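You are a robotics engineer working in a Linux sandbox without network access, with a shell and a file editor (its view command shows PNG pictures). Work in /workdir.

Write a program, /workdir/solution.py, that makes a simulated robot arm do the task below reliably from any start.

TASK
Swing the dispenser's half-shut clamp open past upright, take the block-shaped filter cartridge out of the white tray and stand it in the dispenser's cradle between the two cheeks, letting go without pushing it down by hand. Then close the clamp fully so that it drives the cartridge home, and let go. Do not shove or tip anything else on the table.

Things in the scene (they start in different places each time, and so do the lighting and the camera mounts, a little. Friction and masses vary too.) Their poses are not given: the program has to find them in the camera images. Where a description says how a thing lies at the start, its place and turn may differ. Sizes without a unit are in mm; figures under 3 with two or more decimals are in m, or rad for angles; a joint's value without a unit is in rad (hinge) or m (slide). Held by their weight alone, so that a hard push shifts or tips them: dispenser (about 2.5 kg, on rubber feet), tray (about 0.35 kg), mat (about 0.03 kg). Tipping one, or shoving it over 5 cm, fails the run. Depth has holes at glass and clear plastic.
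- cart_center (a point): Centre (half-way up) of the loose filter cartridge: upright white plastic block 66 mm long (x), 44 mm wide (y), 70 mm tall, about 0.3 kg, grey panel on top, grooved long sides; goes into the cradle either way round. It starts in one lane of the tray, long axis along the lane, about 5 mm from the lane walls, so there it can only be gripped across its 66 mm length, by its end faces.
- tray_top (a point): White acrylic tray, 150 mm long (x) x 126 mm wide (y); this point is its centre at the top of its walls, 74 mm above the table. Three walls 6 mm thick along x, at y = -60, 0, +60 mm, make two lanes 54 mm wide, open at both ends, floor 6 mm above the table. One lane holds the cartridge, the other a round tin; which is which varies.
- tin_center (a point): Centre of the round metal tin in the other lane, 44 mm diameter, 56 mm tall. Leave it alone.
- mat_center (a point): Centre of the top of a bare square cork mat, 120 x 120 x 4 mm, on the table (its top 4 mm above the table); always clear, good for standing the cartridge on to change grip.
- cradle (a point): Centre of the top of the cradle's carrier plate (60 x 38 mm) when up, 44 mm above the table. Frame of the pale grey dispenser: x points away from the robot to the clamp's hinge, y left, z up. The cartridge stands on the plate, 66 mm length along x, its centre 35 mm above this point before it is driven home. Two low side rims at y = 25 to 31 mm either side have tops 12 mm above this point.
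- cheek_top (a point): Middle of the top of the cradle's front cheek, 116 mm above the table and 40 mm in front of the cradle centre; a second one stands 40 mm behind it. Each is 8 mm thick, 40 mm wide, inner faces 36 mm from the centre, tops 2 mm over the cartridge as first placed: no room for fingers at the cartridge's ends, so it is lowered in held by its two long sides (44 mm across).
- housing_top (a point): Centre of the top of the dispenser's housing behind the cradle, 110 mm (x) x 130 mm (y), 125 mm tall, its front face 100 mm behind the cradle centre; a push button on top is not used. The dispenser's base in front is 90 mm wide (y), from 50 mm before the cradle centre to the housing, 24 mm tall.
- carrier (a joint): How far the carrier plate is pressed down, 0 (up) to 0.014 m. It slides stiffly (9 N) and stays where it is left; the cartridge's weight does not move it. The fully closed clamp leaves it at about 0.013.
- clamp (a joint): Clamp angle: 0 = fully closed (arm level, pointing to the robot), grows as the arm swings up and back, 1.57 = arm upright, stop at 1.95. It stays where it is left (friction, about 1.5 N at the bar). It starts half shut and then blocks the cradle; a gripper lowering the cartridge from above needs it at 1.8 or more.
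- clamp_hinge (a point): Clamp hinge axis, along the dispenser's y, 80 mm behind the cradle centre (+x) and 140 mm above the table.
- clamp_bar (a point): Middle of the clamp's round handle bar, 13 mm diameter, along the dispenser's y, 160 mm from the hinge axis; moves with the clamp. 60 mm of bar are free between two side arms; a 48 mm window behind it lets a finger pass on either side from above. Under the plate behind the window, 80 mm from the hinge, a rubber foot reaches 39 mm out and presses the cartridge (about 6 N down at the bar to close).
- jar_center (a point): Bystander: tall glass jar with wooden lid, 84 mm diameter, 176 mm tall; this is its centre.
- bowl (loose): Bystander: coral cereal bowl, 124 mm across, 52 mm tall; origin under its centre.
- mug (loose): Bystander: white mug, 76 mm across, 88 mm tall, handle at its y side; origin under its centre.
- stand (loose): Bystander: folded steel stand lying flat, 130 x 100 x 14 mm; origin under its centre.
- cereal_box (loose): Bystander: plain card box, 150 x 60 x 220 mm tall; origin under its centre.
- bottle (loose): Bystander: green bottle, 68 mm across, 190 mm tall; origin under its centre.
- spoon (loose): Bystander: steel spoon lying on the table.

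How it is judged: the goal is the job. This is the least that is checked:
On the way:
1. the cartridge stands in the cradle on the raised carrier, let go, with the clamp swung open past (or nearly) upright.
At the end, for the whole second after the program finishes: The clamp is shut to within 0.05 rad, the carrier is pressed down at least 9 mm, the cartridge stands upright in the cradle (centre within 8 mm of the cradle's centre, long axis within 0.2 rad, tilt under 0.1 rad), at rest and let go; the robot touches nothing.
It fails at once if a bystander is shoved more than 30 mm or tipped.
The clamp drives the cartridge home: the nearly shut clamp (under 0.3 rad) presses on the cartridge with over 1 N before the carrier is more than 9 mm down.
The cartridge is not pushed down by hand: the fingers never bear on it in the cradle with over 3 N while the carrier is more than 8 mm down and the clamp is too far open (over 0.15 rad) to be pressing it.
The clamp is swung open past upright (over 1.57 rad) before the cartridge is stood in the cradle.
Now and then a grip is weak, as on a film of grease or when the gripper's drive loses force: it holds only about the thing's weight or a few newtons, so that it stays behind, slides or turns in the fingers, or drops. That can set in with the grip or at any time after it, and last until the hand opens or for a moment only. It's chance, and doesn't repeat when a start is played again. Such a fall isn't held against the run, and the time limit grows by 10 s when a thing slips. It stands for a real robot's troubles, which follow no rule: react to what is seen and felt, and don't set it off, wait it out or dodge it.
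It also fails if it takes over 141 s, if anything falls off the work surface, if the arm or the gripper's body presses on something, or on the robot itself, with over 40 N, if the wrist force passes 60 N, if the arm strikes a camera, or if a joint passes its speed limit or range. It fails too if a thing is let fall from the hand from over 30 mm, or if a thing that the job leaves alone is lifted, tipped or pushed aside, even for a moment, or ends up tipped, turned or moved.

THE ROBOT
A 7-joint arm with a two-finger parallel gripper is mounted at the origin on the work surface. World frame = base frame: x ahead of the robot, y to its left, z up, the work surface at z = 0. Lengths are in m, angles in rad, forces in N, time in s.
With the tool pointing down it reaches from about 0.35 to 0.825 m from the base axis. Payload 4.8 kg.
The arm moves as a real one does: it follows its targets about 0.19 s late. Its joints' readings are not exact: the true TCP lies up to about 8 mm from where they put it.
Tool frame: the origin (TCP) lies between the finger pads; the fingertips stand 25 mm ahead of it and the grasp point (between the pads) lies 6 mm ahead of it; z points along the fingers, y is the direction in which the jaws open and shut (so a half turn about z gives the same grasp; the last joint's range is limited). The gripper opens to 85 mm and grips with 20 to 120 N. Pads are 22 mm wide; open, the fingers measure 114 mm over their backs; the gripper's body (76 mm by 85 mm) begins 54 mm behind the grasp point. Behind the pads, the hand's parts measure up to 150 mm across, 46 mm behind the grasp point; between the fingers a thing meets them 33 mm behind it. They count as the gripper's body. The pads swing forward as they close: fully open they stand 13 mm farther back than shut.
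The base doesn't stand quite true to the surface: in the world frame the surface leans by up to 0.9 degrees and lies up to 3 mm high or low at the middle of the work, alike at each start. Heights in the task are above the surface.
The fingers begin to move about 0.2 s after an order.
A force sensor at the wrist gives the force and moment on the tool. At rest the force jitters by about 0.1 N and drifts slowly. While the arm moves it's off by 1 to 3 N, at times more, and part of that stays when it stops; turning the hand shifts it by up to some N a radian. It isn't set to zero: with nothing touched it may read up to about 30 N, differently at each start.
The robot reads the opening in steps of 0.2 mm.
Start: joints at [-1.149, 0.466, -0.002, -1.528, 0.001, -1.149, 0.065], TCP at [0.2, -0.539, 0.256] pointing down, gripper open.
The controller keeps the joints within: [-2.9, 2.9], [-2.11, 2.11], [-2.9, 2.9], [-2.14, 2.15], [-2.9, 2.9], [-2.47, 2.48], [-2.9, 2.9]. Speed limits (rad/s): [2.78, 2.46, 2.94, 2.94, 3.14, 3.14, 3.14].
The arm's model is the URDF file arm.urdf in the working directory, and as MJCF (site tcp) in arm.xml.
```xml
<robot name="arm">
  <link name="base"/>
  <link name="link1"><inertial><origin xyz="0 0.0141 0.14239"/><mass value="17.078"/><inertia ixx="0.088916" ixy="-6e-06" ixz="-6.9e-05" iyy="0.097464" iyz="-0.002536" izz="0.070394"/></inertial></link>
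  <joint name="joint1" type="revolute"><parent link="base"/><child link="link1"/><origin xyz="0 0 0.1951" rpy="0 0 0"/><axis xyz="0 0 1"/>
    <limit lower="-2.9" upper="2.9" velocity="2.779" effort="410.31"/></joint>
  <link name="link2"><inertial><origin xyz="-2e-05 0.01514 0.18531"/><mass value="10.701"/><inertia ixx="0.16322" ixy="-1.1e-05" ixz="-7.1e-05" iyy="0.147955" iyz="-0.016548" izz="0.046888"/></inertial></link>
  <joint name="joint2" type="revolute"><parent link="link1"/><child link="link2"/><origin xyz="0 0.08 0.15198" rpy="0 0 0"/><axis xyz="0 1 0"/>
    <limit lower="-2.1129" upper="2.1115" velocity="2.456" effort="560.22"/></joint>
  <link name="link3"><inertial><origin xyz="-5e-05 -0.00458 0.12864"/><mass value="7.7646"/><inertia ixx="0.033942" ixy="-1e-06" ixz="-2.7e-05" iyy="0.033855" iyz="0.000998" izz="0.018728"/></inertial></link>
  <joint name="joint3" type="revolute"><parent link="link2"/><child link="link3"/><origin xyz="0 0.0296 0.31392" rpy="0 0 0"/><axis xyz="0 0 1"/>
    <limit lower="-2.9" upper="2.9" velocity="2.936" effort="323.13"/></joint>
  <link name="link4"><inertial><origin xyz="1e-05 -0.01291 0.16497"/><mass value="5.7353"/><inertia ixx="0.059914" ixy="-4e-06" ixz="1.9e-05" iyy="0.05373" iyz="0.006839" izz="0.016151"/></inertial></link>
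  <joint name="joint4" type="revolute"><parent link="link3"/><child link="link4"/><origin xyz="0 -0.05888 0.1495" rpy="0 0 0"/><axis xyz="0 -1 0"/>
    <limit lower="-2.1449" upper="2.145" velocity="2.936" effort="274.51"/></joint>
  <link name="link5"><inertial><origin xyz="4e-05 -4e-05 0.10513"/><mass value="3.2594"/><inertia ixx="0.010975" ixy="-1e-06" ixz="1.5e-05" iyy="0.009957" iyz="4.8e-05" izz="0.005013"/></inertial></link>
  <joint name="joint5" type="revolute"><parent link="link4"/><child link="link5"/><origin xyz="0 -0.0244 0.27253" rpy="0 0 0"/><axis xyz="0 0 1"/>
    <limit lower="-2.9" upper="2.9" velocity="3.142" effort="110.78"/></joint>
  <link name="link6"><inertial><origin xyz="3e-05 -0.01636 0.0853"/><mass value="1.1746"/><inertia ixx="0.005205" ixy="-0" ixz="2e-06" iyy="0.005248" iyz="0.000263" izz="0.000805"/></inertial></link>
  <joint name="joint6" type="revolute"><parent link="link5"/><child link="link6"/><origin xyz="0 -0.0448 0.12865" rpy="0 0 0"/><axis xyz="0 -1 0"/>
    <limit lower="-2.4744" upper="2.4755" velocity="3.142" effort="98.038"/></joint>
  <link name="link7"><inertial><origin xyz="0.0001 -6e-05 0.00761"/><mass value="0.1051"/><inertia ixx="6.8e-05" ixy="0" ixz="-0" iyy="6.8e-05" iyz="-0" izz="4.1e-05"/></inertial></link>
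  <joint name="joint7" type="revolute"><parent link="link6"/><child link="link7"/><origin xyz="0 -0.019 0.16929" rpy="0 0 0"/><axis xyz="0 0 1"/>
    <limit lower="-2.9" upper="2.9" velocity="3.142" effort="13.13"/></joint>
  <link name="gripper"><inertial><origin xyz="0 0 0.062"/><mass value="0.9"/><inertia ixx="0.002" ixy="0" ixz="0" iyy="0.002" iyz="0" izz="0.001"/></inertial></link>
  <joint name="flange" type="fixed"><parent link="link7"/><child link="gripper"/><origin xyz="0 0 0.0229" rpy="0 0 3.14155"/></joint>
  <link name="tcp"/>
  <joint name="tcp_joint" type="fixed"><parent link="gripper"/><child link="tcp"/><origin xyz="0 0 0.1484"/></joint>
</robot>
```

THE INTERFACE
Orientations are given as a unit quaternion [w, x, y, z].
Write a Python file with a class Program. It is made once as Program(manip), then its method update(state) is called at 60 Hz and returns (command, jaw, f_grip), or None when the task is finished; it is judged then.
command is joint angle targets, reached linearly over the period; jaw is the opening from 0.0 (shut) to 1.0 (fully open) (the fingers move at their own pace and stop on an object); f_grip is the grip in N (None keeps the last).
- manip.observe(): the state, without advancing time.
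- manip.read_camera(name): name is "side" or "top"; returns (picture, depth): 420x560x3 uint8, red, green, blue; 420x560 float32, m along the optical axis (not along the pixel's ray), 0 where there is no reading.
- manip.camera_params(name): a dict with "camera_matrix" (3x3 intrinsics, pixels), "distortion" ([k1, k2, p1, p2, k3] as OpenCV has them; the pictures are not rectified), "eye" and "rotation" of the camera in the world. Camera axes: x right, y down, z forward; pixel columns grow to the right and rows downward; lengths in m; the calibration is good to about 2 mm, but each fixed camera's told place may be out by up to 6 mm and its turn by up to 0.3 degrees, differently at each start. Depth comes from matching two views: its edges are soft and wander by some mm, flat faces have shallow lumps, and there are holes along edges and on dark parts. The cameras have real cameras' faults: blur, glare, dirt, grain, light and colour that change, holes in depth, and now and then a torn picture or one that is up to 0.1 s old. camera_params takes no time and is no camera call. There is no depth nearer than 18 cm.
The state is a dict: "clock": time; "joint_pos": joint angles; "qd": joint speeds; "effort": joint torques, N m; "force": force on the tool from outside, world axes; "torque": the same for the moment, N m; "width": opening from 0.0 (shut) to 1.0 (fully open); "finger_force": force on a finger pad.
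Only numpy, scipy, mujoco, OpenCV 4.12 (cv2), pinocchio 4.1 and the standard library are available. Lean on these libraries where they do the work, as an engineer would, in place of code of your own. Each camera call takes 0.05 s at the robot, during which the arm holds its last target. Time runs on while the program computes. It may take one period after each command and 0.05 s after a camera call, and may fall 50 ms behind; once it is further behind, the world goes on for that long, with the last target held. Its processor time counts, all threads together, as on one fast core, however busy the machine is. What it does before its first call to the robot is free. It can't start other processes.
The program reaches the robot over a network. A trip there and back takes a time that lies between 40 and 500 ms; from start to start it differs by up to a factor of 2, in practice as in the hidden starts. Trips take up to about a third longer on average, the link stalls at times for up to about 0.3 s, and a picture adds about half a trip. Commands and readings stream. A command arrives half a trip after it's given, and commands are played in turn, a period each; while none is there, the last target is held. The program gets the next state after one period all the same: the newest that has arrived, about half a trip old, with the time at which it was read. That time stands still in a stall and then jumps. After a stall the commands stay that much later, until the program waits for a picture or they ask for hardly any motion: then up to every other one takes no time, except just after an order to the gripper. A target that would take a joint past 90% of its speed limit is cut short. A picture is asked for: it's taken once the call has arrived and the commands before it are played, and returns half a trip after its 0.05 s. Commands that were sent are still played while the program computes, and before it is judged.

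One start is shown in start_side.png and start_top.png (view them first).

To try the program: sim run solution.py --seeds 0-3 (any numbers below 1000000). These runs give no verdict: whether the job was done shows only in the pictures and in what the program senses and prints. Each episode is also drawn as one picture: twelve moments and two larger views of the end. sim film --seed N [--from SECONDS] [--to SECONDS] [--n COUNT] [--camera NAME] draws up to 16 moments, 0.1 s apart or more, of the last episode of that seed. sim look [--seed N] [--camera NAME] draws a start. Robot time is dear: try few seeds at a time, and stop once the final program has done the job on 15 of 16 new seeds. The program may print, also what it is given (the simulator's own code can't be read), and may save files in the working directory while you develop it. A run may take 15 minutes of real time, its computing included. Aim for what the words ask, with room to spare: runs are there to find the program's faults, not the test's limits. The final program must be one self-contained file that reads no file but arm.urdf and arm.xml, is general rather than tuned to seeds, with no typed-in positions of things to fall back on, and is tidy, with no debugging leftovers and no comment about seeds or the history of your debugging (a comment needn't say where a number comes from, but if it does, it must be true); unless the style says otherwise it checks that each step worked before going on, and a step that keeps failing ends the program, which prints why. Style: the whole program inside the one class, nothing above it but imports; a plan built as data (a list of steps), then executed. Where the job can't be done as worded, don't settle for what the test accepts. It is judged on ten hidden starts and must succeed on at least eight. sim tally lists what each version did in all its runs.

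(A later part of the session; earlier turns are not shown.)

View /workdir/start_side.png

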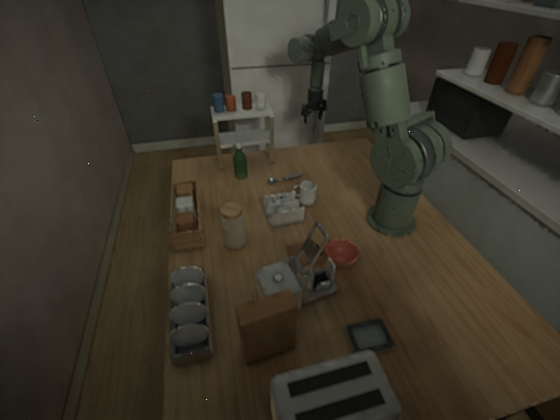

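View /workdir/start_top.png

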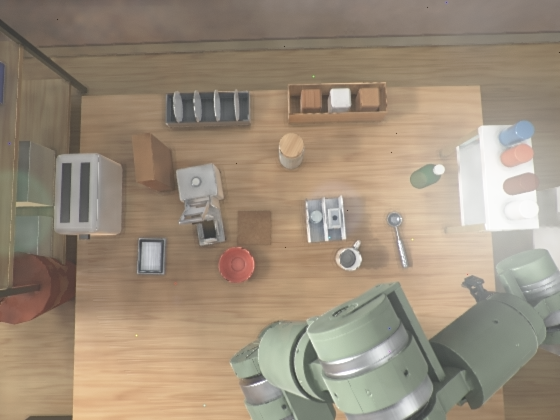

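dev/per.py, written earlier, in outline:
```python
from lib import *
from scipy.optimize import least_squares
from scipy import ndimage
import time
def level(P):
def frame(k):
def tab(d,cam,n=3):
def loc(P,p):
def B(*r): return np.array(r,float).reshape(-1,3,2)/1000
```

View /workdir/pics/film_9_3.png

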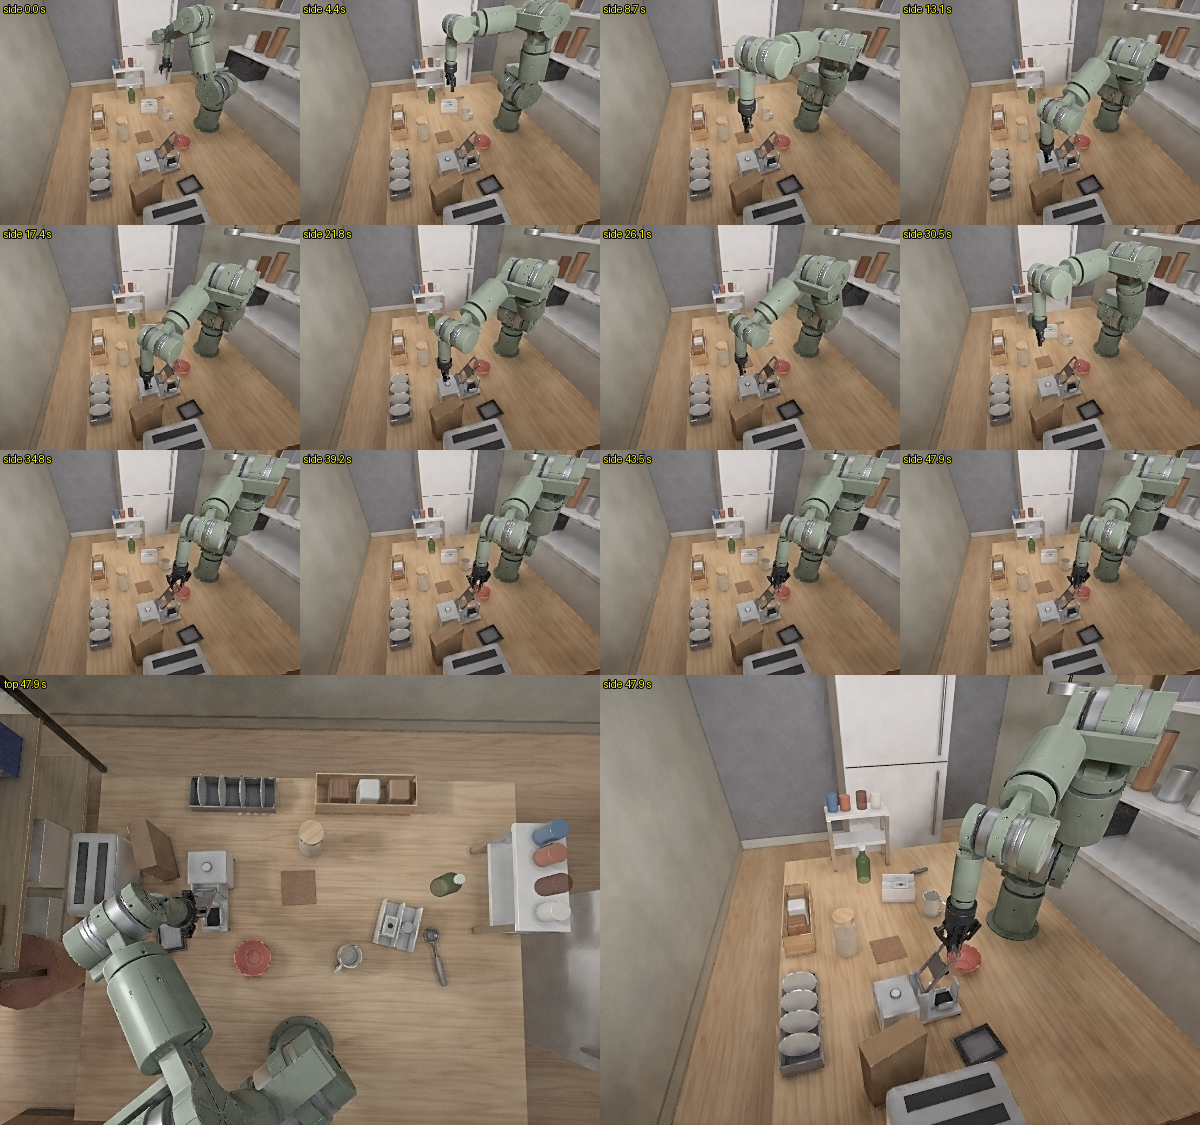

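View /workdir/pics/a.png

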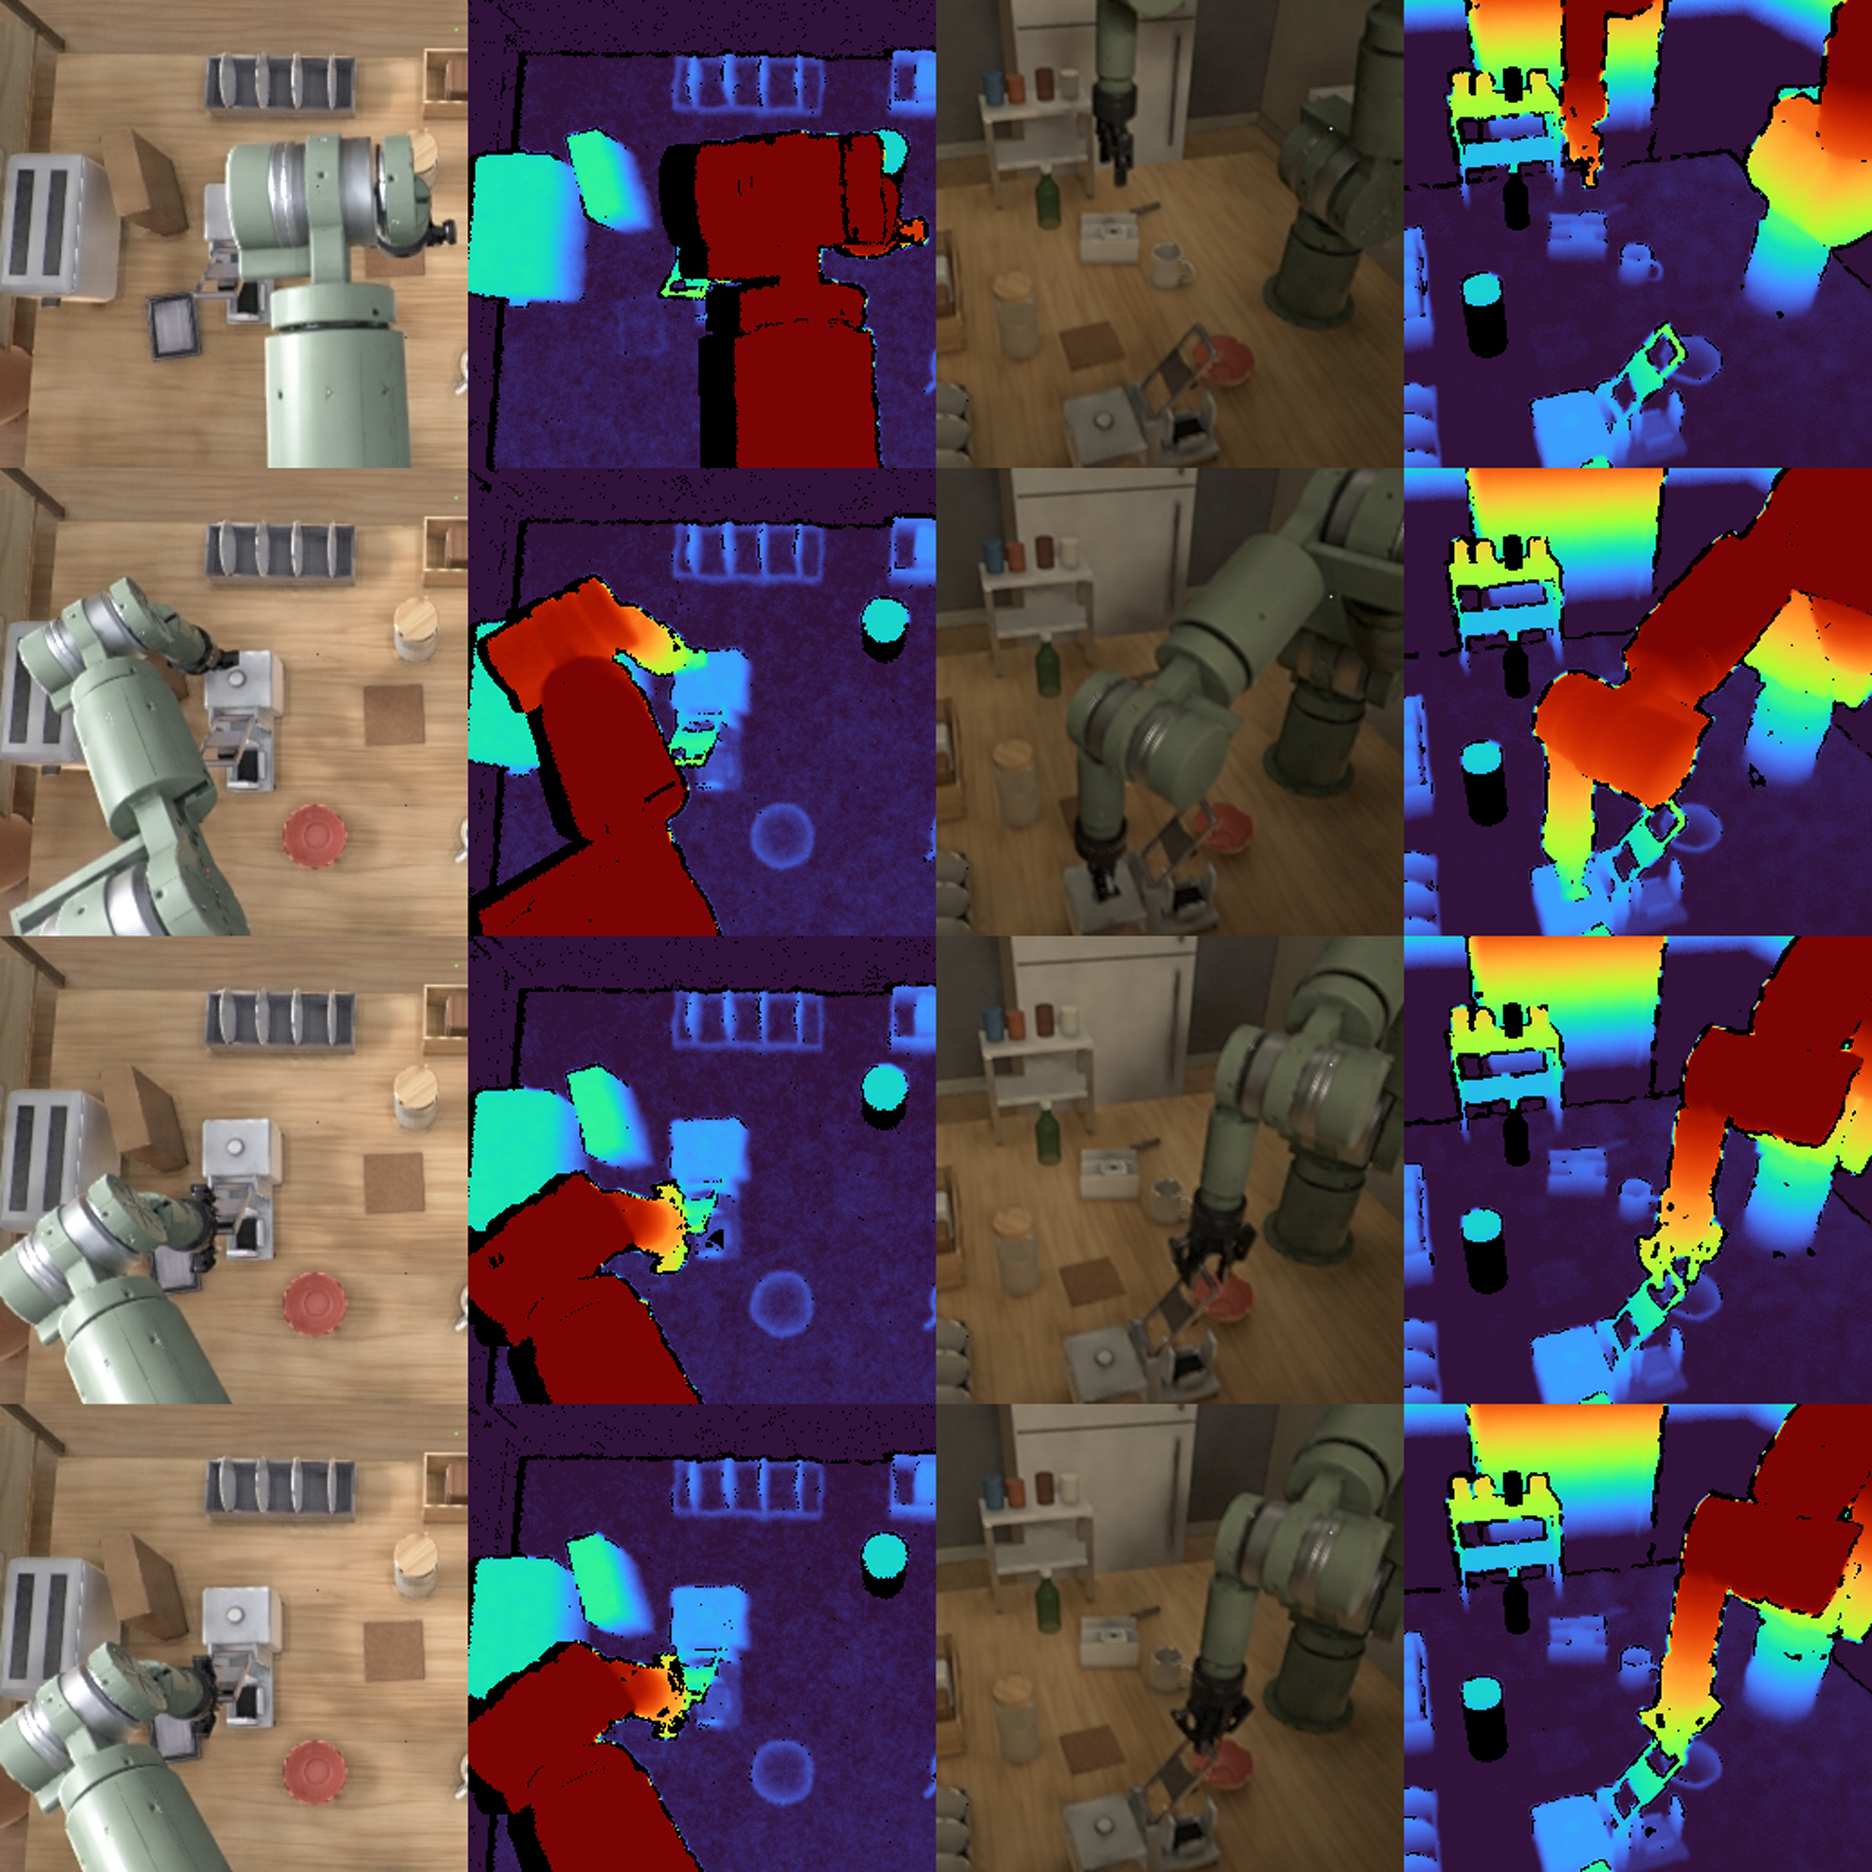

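```bash
cd /workdir/dev; cat > a2.py <<'E'
from per import *
import mujoco
mod=mujoco.MjModel.from_xml_path('/workdir/arm.xml'); dat=mujoco.MjData(mod)
log,pics=pickle.load(open('../data/exp1.pkl','rb'))
items=list(pics.items())+[(i,dict(load(i),q=load(i)['st']['joint_pos'])) for i in (3,)]
ims=[]
for k,d in items:
    dat.qpos[:]=d['q']; mujoco.mj_kinematics(mod,dat); p=dat.site_xpos[0]
    a=d['q'][0]; im=np.zeros((900,900,3),np.uint8)
    for cam,col in(('side',(0,255,0)),('top',(0,128,255))):
      for f in d[cam][:2]:
        z=f[1].astype(float); z[z==0]=np.nan; P=cloud(d[cam+'_p'],z); Q=loc(P,[p[0],p[1],a]).reshape(-1,3); Q[:,2]-=p[2]
        m=(abs(Q[:,0])<.12)&(abs(Q[:,1]-.04)<.15)&(Q[:,2]>-.04)&(Q[:,2]<.45); Q=Q[m]; C=f[0].reshape(-1,3)[m]
        for q,c in zip(Q,C):
            im[int(880-(q[2]+.04)*1750),int(220+q[0]*1750)]=col
            im[int(880-(q[2]+.04)*1750),min(899,int(640+q[1]*1750))]=col if cam=='top' else np.clip(c[::-1]*3.+40,0,255)
    for x in range(10,900,35): im[::5,x]=90
    for y in range(880,0,-35): im[y,::5]=90
    im[::2,220]=200; im[::2,640]=200; im[810,::2]=200;im[810-int(.3406*1750),::2]=200
    ims.append(im)
cv2.imwrite('../pics/a.png',np.vstack([np.hstack(ims[:2]),np.hstack([ims[2],ims[4]])]))
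E
python a2.py
```

View /workdir/pics/a.png

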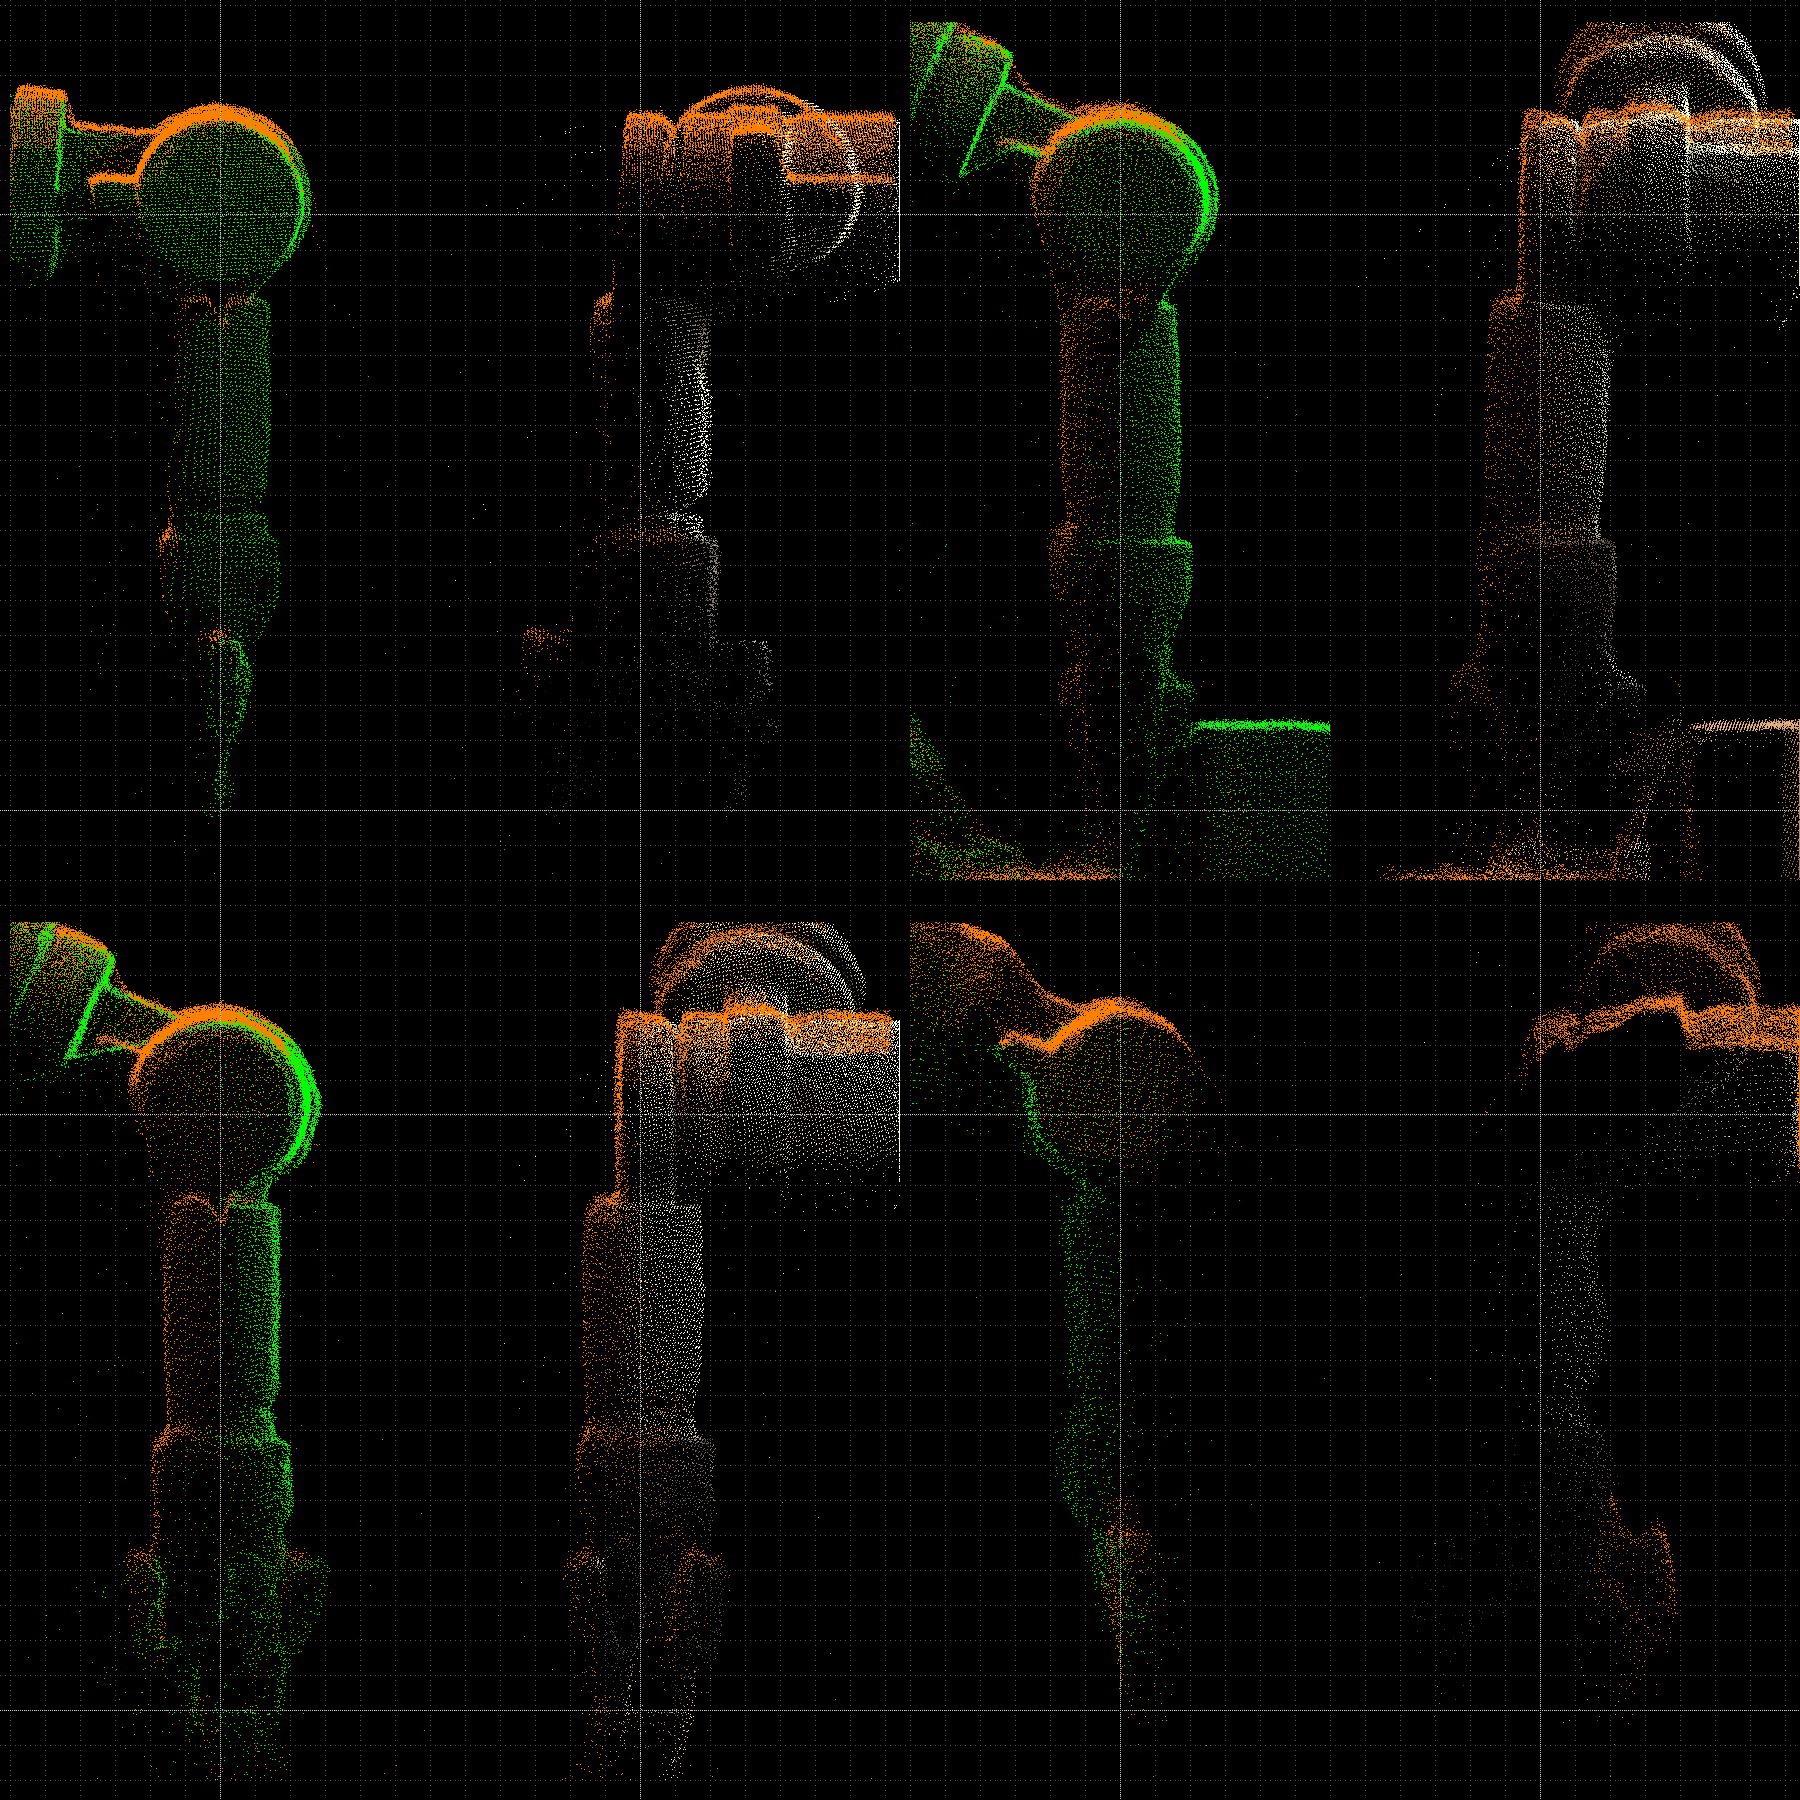

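```bash
cd /workdir/dev; cat > a3.py <<'E'
from per import *
import mujoco
mod=mujoco.MjModel.from_xml_path('/workdir/arm.xml'); dat=mujoco.MjData(mod)
log,pics=pickle.load(open('../data/exp1.pkl','rb'))
for k,d in pics.items():
    dat.qpos[:]=d['q']; mujoco.mj_kinematics(mod,dat); p=dat.site_xpos[0].copy(); R=dat.body('link6').xmat.reshape(3,3)
    for cam in('side','top'):
      for f in d[cam][:2]:
        z=f[1].astype(float); z[z==0]=np.nan; P=cloud(d[cam+'_p'],z); Q=(P.reshape(-1,3)-p)@R; ry=rays(d[cam+'_p']).reshape(-1,3)@R; ry/=np.linalg.norm(ry,axis=1)[:,None]
        o=np.zeros(3); out=[]
        for name,ax,lo,hi,r0,c in(('tube',2,-.275,-.185,.032,np.zeros(3)),('drum',1,.095,.14,.048,np.array([0,0,-.3406])),('drum',1,.03,.05,.048,np.array([0,0,-.3406])),('base',2,-.15,-.12,.0375,np.zeros(3))):
            oth=[i for i in range(3) if i!=ax]; x=np.array([0,0,r0])
            try:
              for it in range(3):
                U=(Q-c)[:,oth]-x[:2]; r=np.linalg.norm(U,axis=1); v=ry[:,oth]/np.linalg.norm(ry[:,oth],axis=1)[:,None]
                m=(Q[:,ax]>lo)&(Q[:,ax]<hi)&(abs(r-x[2])<.012)&(-(U*v).sum(1)/r>.5)
                if name=='drum': m&=(U@((dat.body('link5').xmat.reshape(3,3)[:,2]@R)[oth])>-.02)
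                V=(Q-c)[m][:,oth]
                x=least_squares(lambda x:np.linalg.norm(V-x[:2],axis=1)-x[2],x,loss='cauchy',f_scale=.002).x
              y=least_squares(lambda x:np.linalg.norm(V-x[:2],axis=1)-r0,x[:2],loss='cauchy',f_scale=.002).x
              out.append('%s %d %s %s'%(name,m.sum(),(x*1000).round(1),(y*1000).round(1)))
            except Exception as e: out.append('-')
        print(k,cam,*out)
    print(R.round(2).tolist())
E
python a3.py 2>/dev/null
cat > fit.py <<'E'
from per import *
DISP=B([100,210,-65,65,0,125],[-50,100,-45,45,0,24],[-44,-36,-20,20,0,116],[36,44,-20,20,0,116],[-30,30,-19,19,0,44],[-25,25,25,31,0,56],[-25,25,-31,-25,0,56],[68,92,36,46,0,150],[68,92,-46,-36,0,150],[143,167,-12,12,125,133])
ARM=B([-160,0,30,37,-6,6],[-160,0,-37,-30,-6,6],[-166,-154,-37,37,-6,6],[-106,-52,-30,30,-3,3],[-87,-73,-18,18,-39,0],[-5,5,-37,37,-5,5])
def cast(eye,ry,parts):
    t=(-eye[2]/ry[:,2]).astype(np.float32)
    for R,o,bx in parts:
        e=((eye-o)@R).astype(np.float32); inv=(1/(ry@R)).T.astype(np.float32)
        for b in bx.astype(np.float32):
            a0=(b[:,0]-e)[:,None]*inv; a1=(b[:,1]-e)[:,None]*inv
            n=np.minimum(a0,a1).max(0); f=np.maximum(a0,a1).min(0)
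            t=np.where((n<f)&(n<t),n,t)
    return t
def parts(p):
    R=Ro.from_euler('z',p[2]).as_matrix(); o=np.array([p[0],p[1],0])
    return [(R,o,DISP),(R@Ro.from_euler('y',p[3]).as_matrix(),o+R@[.08,0,.14],ARM)]
def fit(eye,ry,z,parts,p,sig=1.,dbg=None,steps=np.array([.002,.002,.015,.015])):
    P=eye+ry*np.nan_to_num(z)[...,None]
    t=cast(eye,ry[::4,::4].reshape(-1,3),parts(p)).reshape(105,140); m=t<-eye[2]/ry[::4,::4,2]-.005; m&=ry[::4,::4,2]<0
    x,y,w,h=cv2.boundingRect(m.astype(np.uint8)); sl=np.s_[max(0,4*y-8):4*(y+h)+6,max(0,4*x-8):4*(x+w)+6]
    r=ry[sl]; Z=z[sl]
    ren=lambda p:cv2.GaussianBlur(cast(eye,r.reshape(-1,3),parts(p)).reshape(Z.shape),(0,0),sig)
    for it in range(5):
        D=ren(p); g=np.hypot(*np.gradient(D)); s=.003+.35*cv2.dilate(g,np.ones((3,3)))
        J=np.stack([(ren(p+d)-ren(p-d))/2/s for d in np.diag(steps)],-1).reshape(-1,len(p))
        e=((Z-D)/s).ravel(); ok=np.isfinite(e); w=1/(1+(e[ok]/1.5)**2)**2
        A=J[ok]; p=p+np.linalg.solve(A.T@(A*w[:,None]),A.T@(w*e[ok]))*steps
    if dbg is not None: dbg.append(np.nan_to_num(Z-ren(p)))
    return p,np.mean(w)
if __name__=='__main__':
  P0=[[0.4209,-0.2177,-0.2297],[0.4292,0.2279,0.2231],[0.428,-0.3116,-0.2079],[0.4352,0.3012,0.0348],[0.4705,-0.1511,-0.2106],[0.4304,0.1954,-0.1214],[0.44,-0.2491,-0.0574],[0.5031,0.1804,-0.1423]]
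  dbg=[]
  for i in range(8):
    d=load(i); c,P,eye,ry,z=tab(d,'top'); Q=loc(P,P0[i]).reshape(-1,3); r=np.hypot(Q[:,0]-.08,Q[:,2]-.14)
    m=(abs(Q[:,1])<.04)&(r>.15)&(r<.175)&(Q[:,2]>.16)&(Q[:,0]<.1); th=np.median(np.arctan2(Q[m,2]-.14,.08-Q[m,0]))
    res=[]
    for cam in('top','side'):
        c,P,eye,ry,z=tab(d,cam,5); t0=time.time(); p,q=fit(eye,ry,z,parts,np.r_[P0[i],th],dbg=dbg); t0=time.time()-t0
        ps=[fit(eye,ry,np.where(f[1]>0,f[1],np.nan),parts,p)[0] for f in d[cam]]
        print(i,cam,p,'sd',np.std(ps,0,ddof=1),round(t0,2),[round(fit(eye,ry,z,parts,p,sig=s)[1],3) for s in(.6,1,1.4,1.8)]); res.append(p)
    print('   diff',res[1]-res[0],th)
  im=np.zeros((4*150,4*150),np.float32)
  for k,e in enumerate(dbg): e=e[:150,:150]; im[k//4*150:k//4*150+e.shape[0],k%4*150:k%4*150+e.shape[1]]=e
  cv2.imwrite('../pics/a.png',cv2.resize(cv2.applyColorMap(np.clip(im/.03*128+128,0,255).astype(np.uint8),cv2.COLORMAP_TURBO),None,fx=3,fy=3,interpolation=0))
E
python fit.py
```

View /workdir/pics/a.png

```text
open side tube 588 [-0.5  9.9 27.7] [1.3 5.3] drum 275 [ 3.4 -5.2 50.3] [ 1.1 -6.2] drum 55 [ 2.1 -5.3 49.6] [ 0.5 -6.1] base 174 [ 0.   7.5 35.8] [0.6 5.7]
open side tube 575 [-0.8  9.7 27.6] [1.  5.1] drum 289 [ 3.7 -5.2 50.4] [ 1.3 -6.3] drum 50 [-4.6 -8.9 43.2] [ 0.2 -6.5] base 151 [ 1.7  6.8 37.1] [1.8 6.4]
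open top tube 6 [23.3 -4.9 11.8] [ 2.  -2.5] drum 869 [ 2.1 -8.2 48.4] [ 2.  -8.6] drum 332 [  0.8 -10.8  45.9] [ 1.3 -8.6] base 21 [-9.8  2.2 44.3] [-2.4  1.4]
open top tube 18 [-7.8  0.4 37.7] [-1.9 -0.9] drum 856 [  1.8 -10.   46.5] [ 2.1 -8.5] drum 378 [  0.8 -15.9  40.7] [ 2.2 -8.4] base 24 [-9.4  1.7 43.8] [-2.6  2.5]
[[-1.0, -0.07, -0.0], [-0.07, 1.0, 0.0], [-0.0, 0.0, -1.0]]
shut side tube 581 [-2.3  6.8 30.9] [-1.4  6. ] drum 856 [-1.  -5.  48.3] [-1.2 -5.2] drum 283 [ 1.  -2.3 51.6] [-2.  -4.9] base 182 [-4.1  8.1 35. ] [-2.   6.2]
shut side tube 597 [-2.1  7.4 31.2] [-1.5  6.9] drum 847 [-1.9 -6.2 47. ] [-1.  -5.4] drum 284 [-0.1 -2.6 50.5] [-2.1 -4.4] base 181 [-3.5  5.9 37.1] [-3.1  5.5]
shut top tube 250 [ 0.   1.1 32.8] [0.8 0.8] drum 196 [ 1.6 -3.8 53.7] [-0.1 -9.3] drum 88 [ -0.3 -17.2  40.2] [ 1.4 -9.5] base 58 [ 7.1 -2.4 31.8] [1.7 0.7]
shut top tube 261 [-0.4  1.6 32.6] [0.3 1.3] drum 214 [14.2 24.2 83. ] [ 2.1 -9.1] drum 97 [ -4.7 -42.9  15.3] [-6.3 -9.4] base 54 [ 4.8 -0.8 34.4] [1.6 0.6]
[[-0.85, -0.53, 0.0], [-0.53, 0.85, -0.0], [0.0, -0.0, -1.0]]
bar side tube 728 [-1.3  5.7 31.4] [-0.6  5.4] drum 1067 [-2.2 -5.6 47.5] [-1.6 -5.4] drum 385 [-2.4 -5.9 46.9] [-1.3 -5.4] base 203 [-8.3  9.7 31.7] [-2.4  7.2]
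bar side tube 724 [-2.7  5.5 30.6] [-1.3  4.8] drum 1076 [-2.  -4.8 47.8] [-1.9 -4.7] drum 365 [-4.6 -6.  45.2] [-1.7 -4.6] base 156 [-6.6  8.7 33.9] [-2.9  7.6]
bar top tube 257 [ 1.1 -1.7 30.8] [ 0.  -0.8] drum 289 [ -2.  -24.3  32.3] [ 2.9 -8.9] drum 140 [ -1.8 -20.2  36. ] [ 1.6 -8.4] base 50 [ 3.9 -3.2 33.8] [ 0.5 -0.8]
bar top tube 266 [-1.5  1.6 33.3] [-0.4  0.7] drum 242 [ -2.  -19.8  36.1] [ 0.7 -7.9] drum 147 [  0.2 -18.7  37.8] [ 3.2 -8.7] base 46 [ 1.9  1.6 36.7] [1.2 2.3]
[[-0.77, -0.64, 0.0], [-0.64, 0.77, -0.0], [-0.0, -0.0, -1.0]]
pinch side tube 721 [-2.1  5.6 30.9] [-1.   5.1] drum 1063 [-1.9 -4.7 48. ] [-2.  -4.7] drum 369 [-4.2 -6.  45.7] [-1.8 -4.8] base 191 [-6.2  7.7 34.4] [-2.9  6.4]
pinch side tube 719 [-2.7  6.3 30.5] [-1.   5.6] drum 1058 [-3.  -5.  47.1] [-2.1 -4.5] drum 377 [-4.3 -4.9 45.9] [-2.2 -3.9] base 186 [-4.9  8.4 34.7] [-2.   7.4]
pinch top tube 236 [ 3.3 -2.1 27.9] [-0.2  0.9] drum 309 [ 3.2 -7.5 49. ] [ 2.9 -8.4] drum 148 [ -0.4 -15.2  40.7] [ 1.8 -8.1] base 55 [ 0.5  0.6 36.7] [-0.2  1.1]
pinch top tube 206 [ 7.  -6.  24.2] [ 0.  -0.4] drum 338 [ 4.9 -0.3 56.5] [ 1.9 -8.3] drum 141 [ -0.8 -14.6  41.2] [ 1.2 -7.9] base 48 [-1.2  4.1 40.1] [1.2 2.4]
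[[-0.77, -0.64, 0.0], [-0.64, 0.77, -0.0], [-0.0, -0.0, -1.0]]
0 top [ 0.4212 -0.2162 -0.2342  1.3433] sd [0.0003 0.0004 0.0035 0.0036] 0.44 [np.float64(0.737), np.float64(0.751), np.float64(0.735), np.float64(0.687)]
0 side [ 0.4158 -0.2162 -0.2407  1.3535] sd [0.0002 0.0005 0.0047 0.0016] 0.42 [np.float64(0.596), np.float64(0.587), np.float64(0.542), np.float64(0.483)]
   diff [-0.0054  0.0001 -0.0065  0.0102] 1.3429356006360884
1 top [0.4293 0.2264 0.2242 1.3445] sd [0.0004 0.0002 0.0014 0.0037] 0.42 [np.float64(0.712), np.float64(0.724), np.float64(0.703), np.float64(0.646)]
1 side [0.4329 0.2179 0.2164 1.3306] sd [0.0002 0.0003 0.0025 0.0011] 0.77 [np.float64(0.658), np.float64(0.651), np.float64(0.624), np.float64(0.577)]
   diff [ 0.0036 -0.0086 -0.0078 -0.0138] 1.3394286487559148
2 top [ 0.4289 -0.3109 -0.2086  0.6286] sd [0.0002 0.0002 0.0029 0.006 ] 0.41 [np.float64(0.717), np.float64(0.727), np.float64(0.7), np.float64(0.634)]
2 side [ 0.432  -0.3063 -0.2002  0.6419] sd [0.0004 0.0008 0.0045 0.0102] 0.33 [np.float64(0.634), np.float64(0.627), np.float64(0.562), np.float64(0.491)]
   diff [0.0031 0.0046 0.0084 0.0133] 0.6326546958414748
3 top [0.4345 0.3003 0.0401 0.9656] sd [0.0002 0.0004 0.0023 0.0031] 0.38 [np.float64(0.678), np.float64(0.685), np.float64(0.659), np.float64(0.61)]
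3 side [0.4359 0.3056 0.0392 0.9535] sd [0.0002 0.0002 0.0026 0.004 ] 0.77 [np.float64(0.684), np.float64(0.678), np.float64(0.641), np.float64(0.574)]
   diff [ 0.0014  0.0053 -0.0009 -0.0121] 0.9676406359007717
4 top [ 0.4751 -0.1502 -0.2119  0.9509] sd [0.0006 0.0002 0.0016 0.0046] 0.49 [np.float64(0.728), np.float64(0.734), np.float64(0.699), np.float64(0.632)]
4 side [ 0.4773 -0.1524 -0.2074  0.9776] sd [0.0001 0.0003 0.0024 0.0064] 0.51 [np.float64(0.697), np.float64(0.696), np.float64(0.632), np.float64(0.547)]
   diff [ 0.0022 -0.0022  0.0045  0.0267] 0.9768019174494992
5 top [ 0.4298  0.1937 -0.1156  1.4442] sd [0.0003 0.0002 0.0028 0.0054] 0.48 [np.float64(0.716), np.float64(0.727), np.float64(0.706), np.float64(0.649)]
5 side [ 0.4311  0.1934 -0.1026  1.4396] sd [0.0003 0.0003 0.0019 0.0041] 0.72 [np.float64(0.704), np.float64(0.699), np.float64(0.66), np.float64(0.603)]
   diff [ 0.0013 -0.0003  0.013  -0.0047] 1.4335614493559556
6 top [ 0.4399 -0.2474 -0.0656  1.0005] sd [0.0001 0.0002 0.0035 0.0066] 0.46 [np.float64(0.748), np.float64(0.751), np.float64(0.716), np.float64(0.651)]
6 side [ 0.4412 -0.2449 -0.0621  1.0009] sd [0.0003 0.0003 0.0049 0.0093] 0.46 [np.float64(0.599), np.float64(0.588), np.float64(0.534), np.float64(0.475)]
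   diff [0.0012 0.0025 0.0035 0.0004] 1.0018716504170577
7 top [ 0.5026  0.1793 -0.1347  1.3864] sd [0.0003 0.0002 0.0022 0.0024] 0.49 [np.float64(0.715), np.float64(0.721), np.float64(0.696), np.float64(0.645)]
7 side [ 0.5049  0.1823 -0.1291  1.3878] sd [0.0004 0.0001 0.0025 0.004 ] 0.71 [np.float64(0.664), np.float64(0.659), np.float64(0.619), np.float64(0.559)]
   diff [0.0022 0.003  0.0056 0.0014] 1.3823221773482868
```

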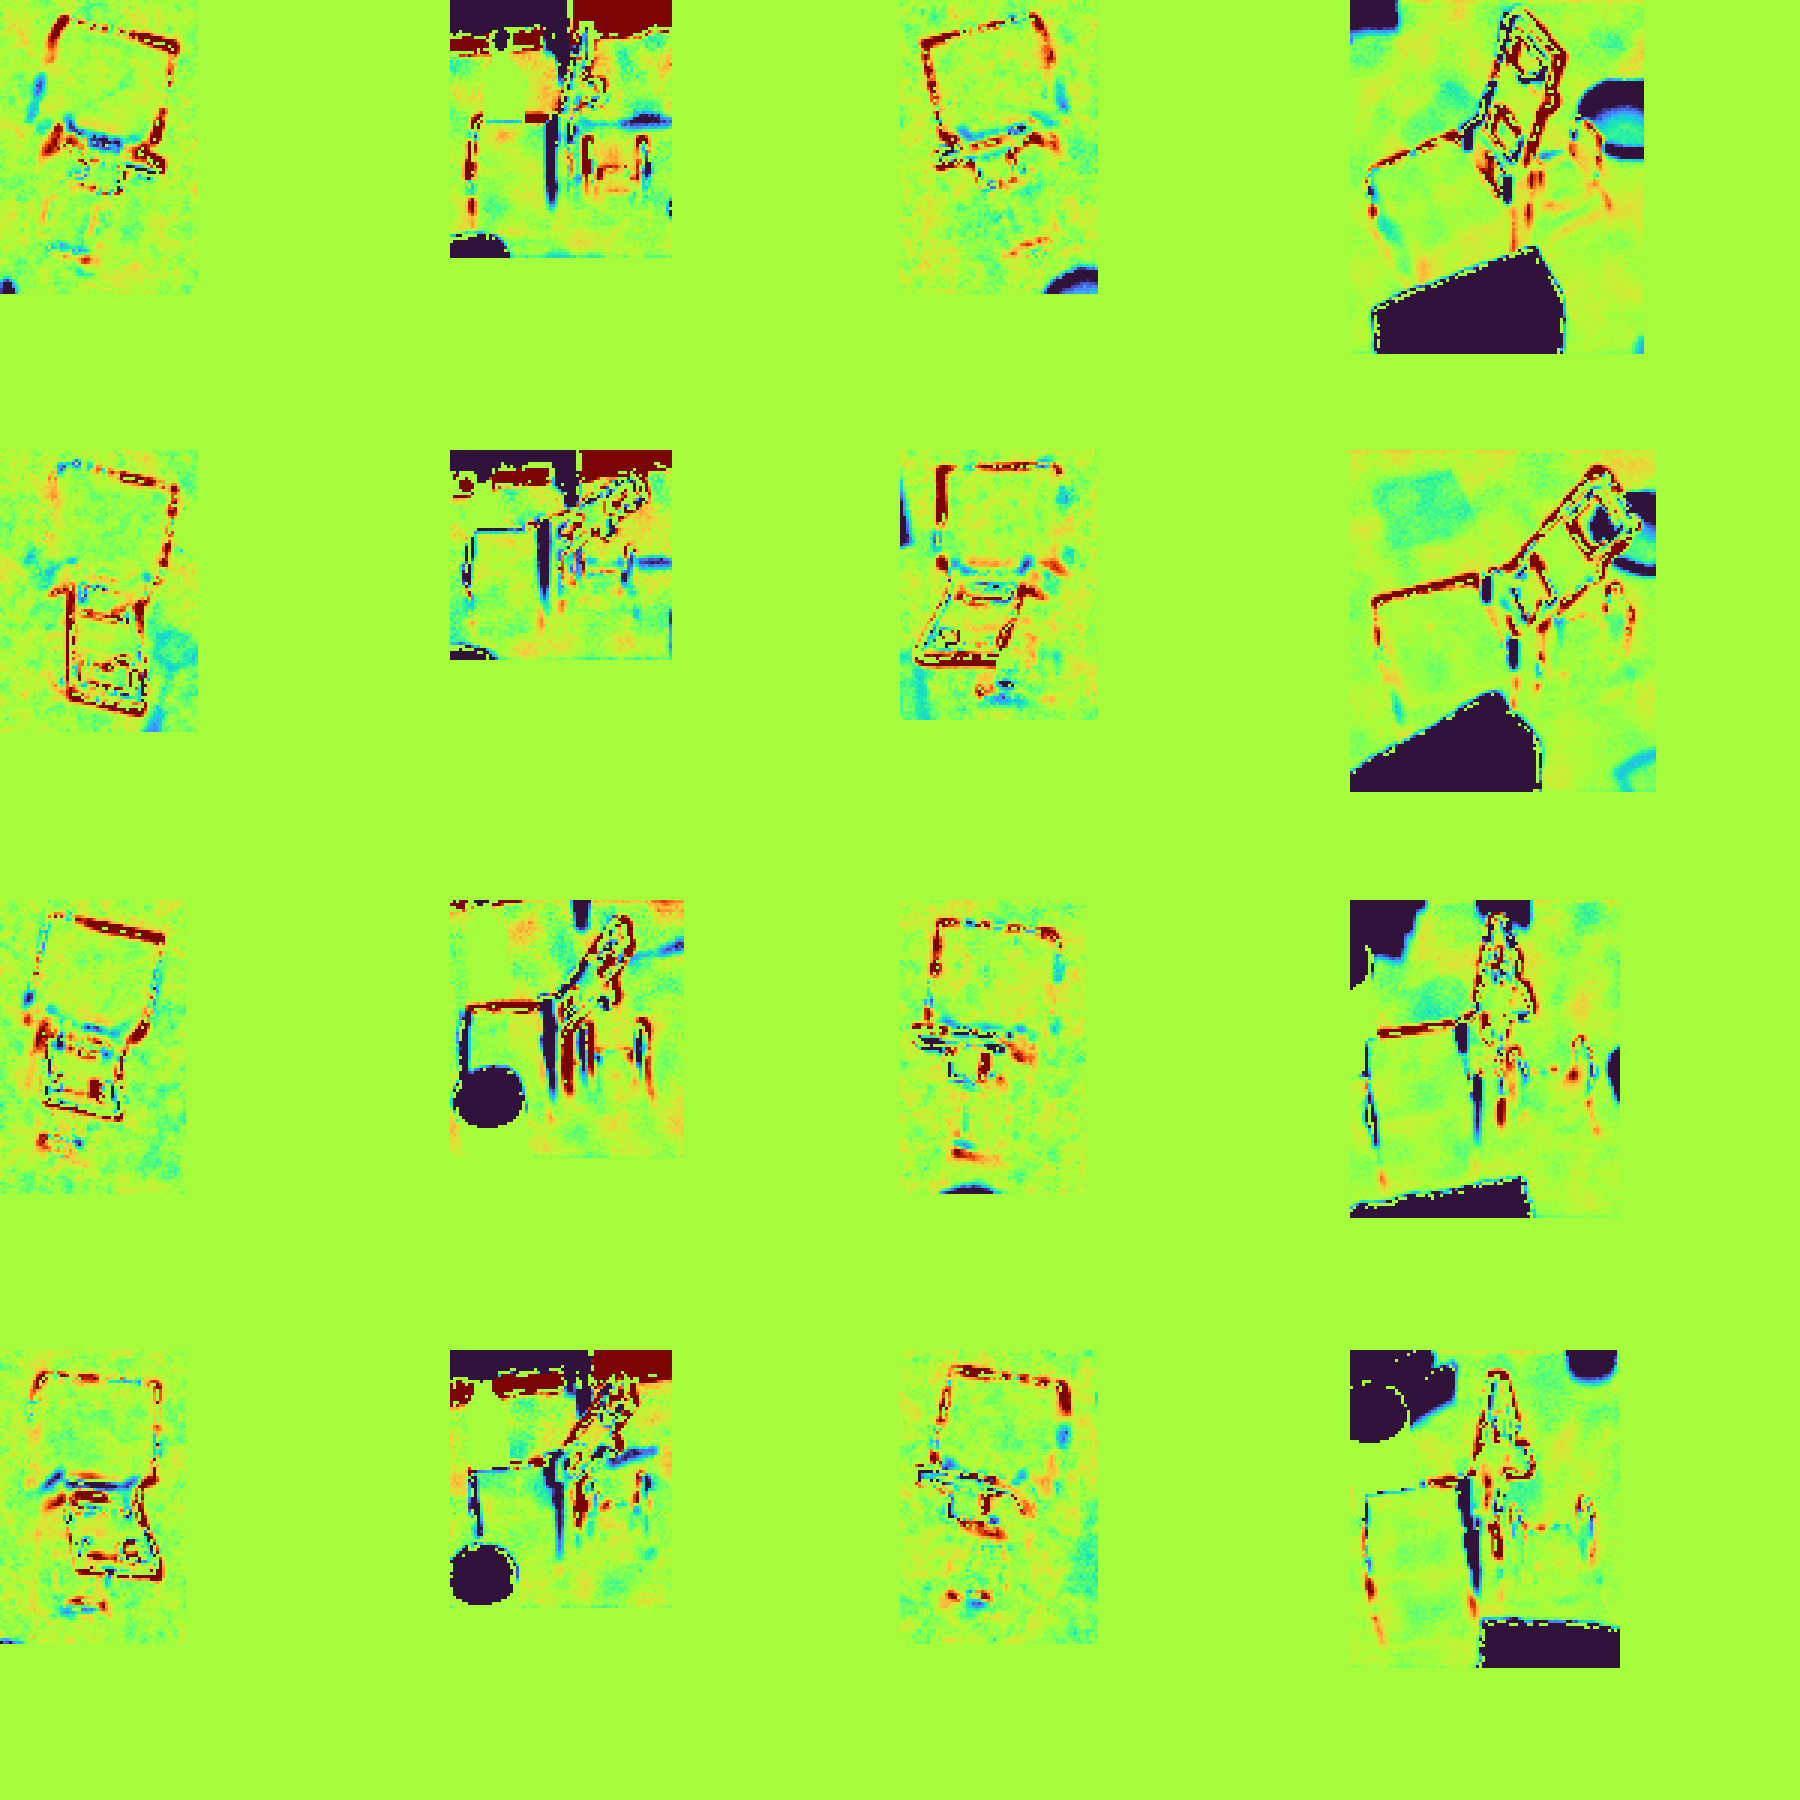

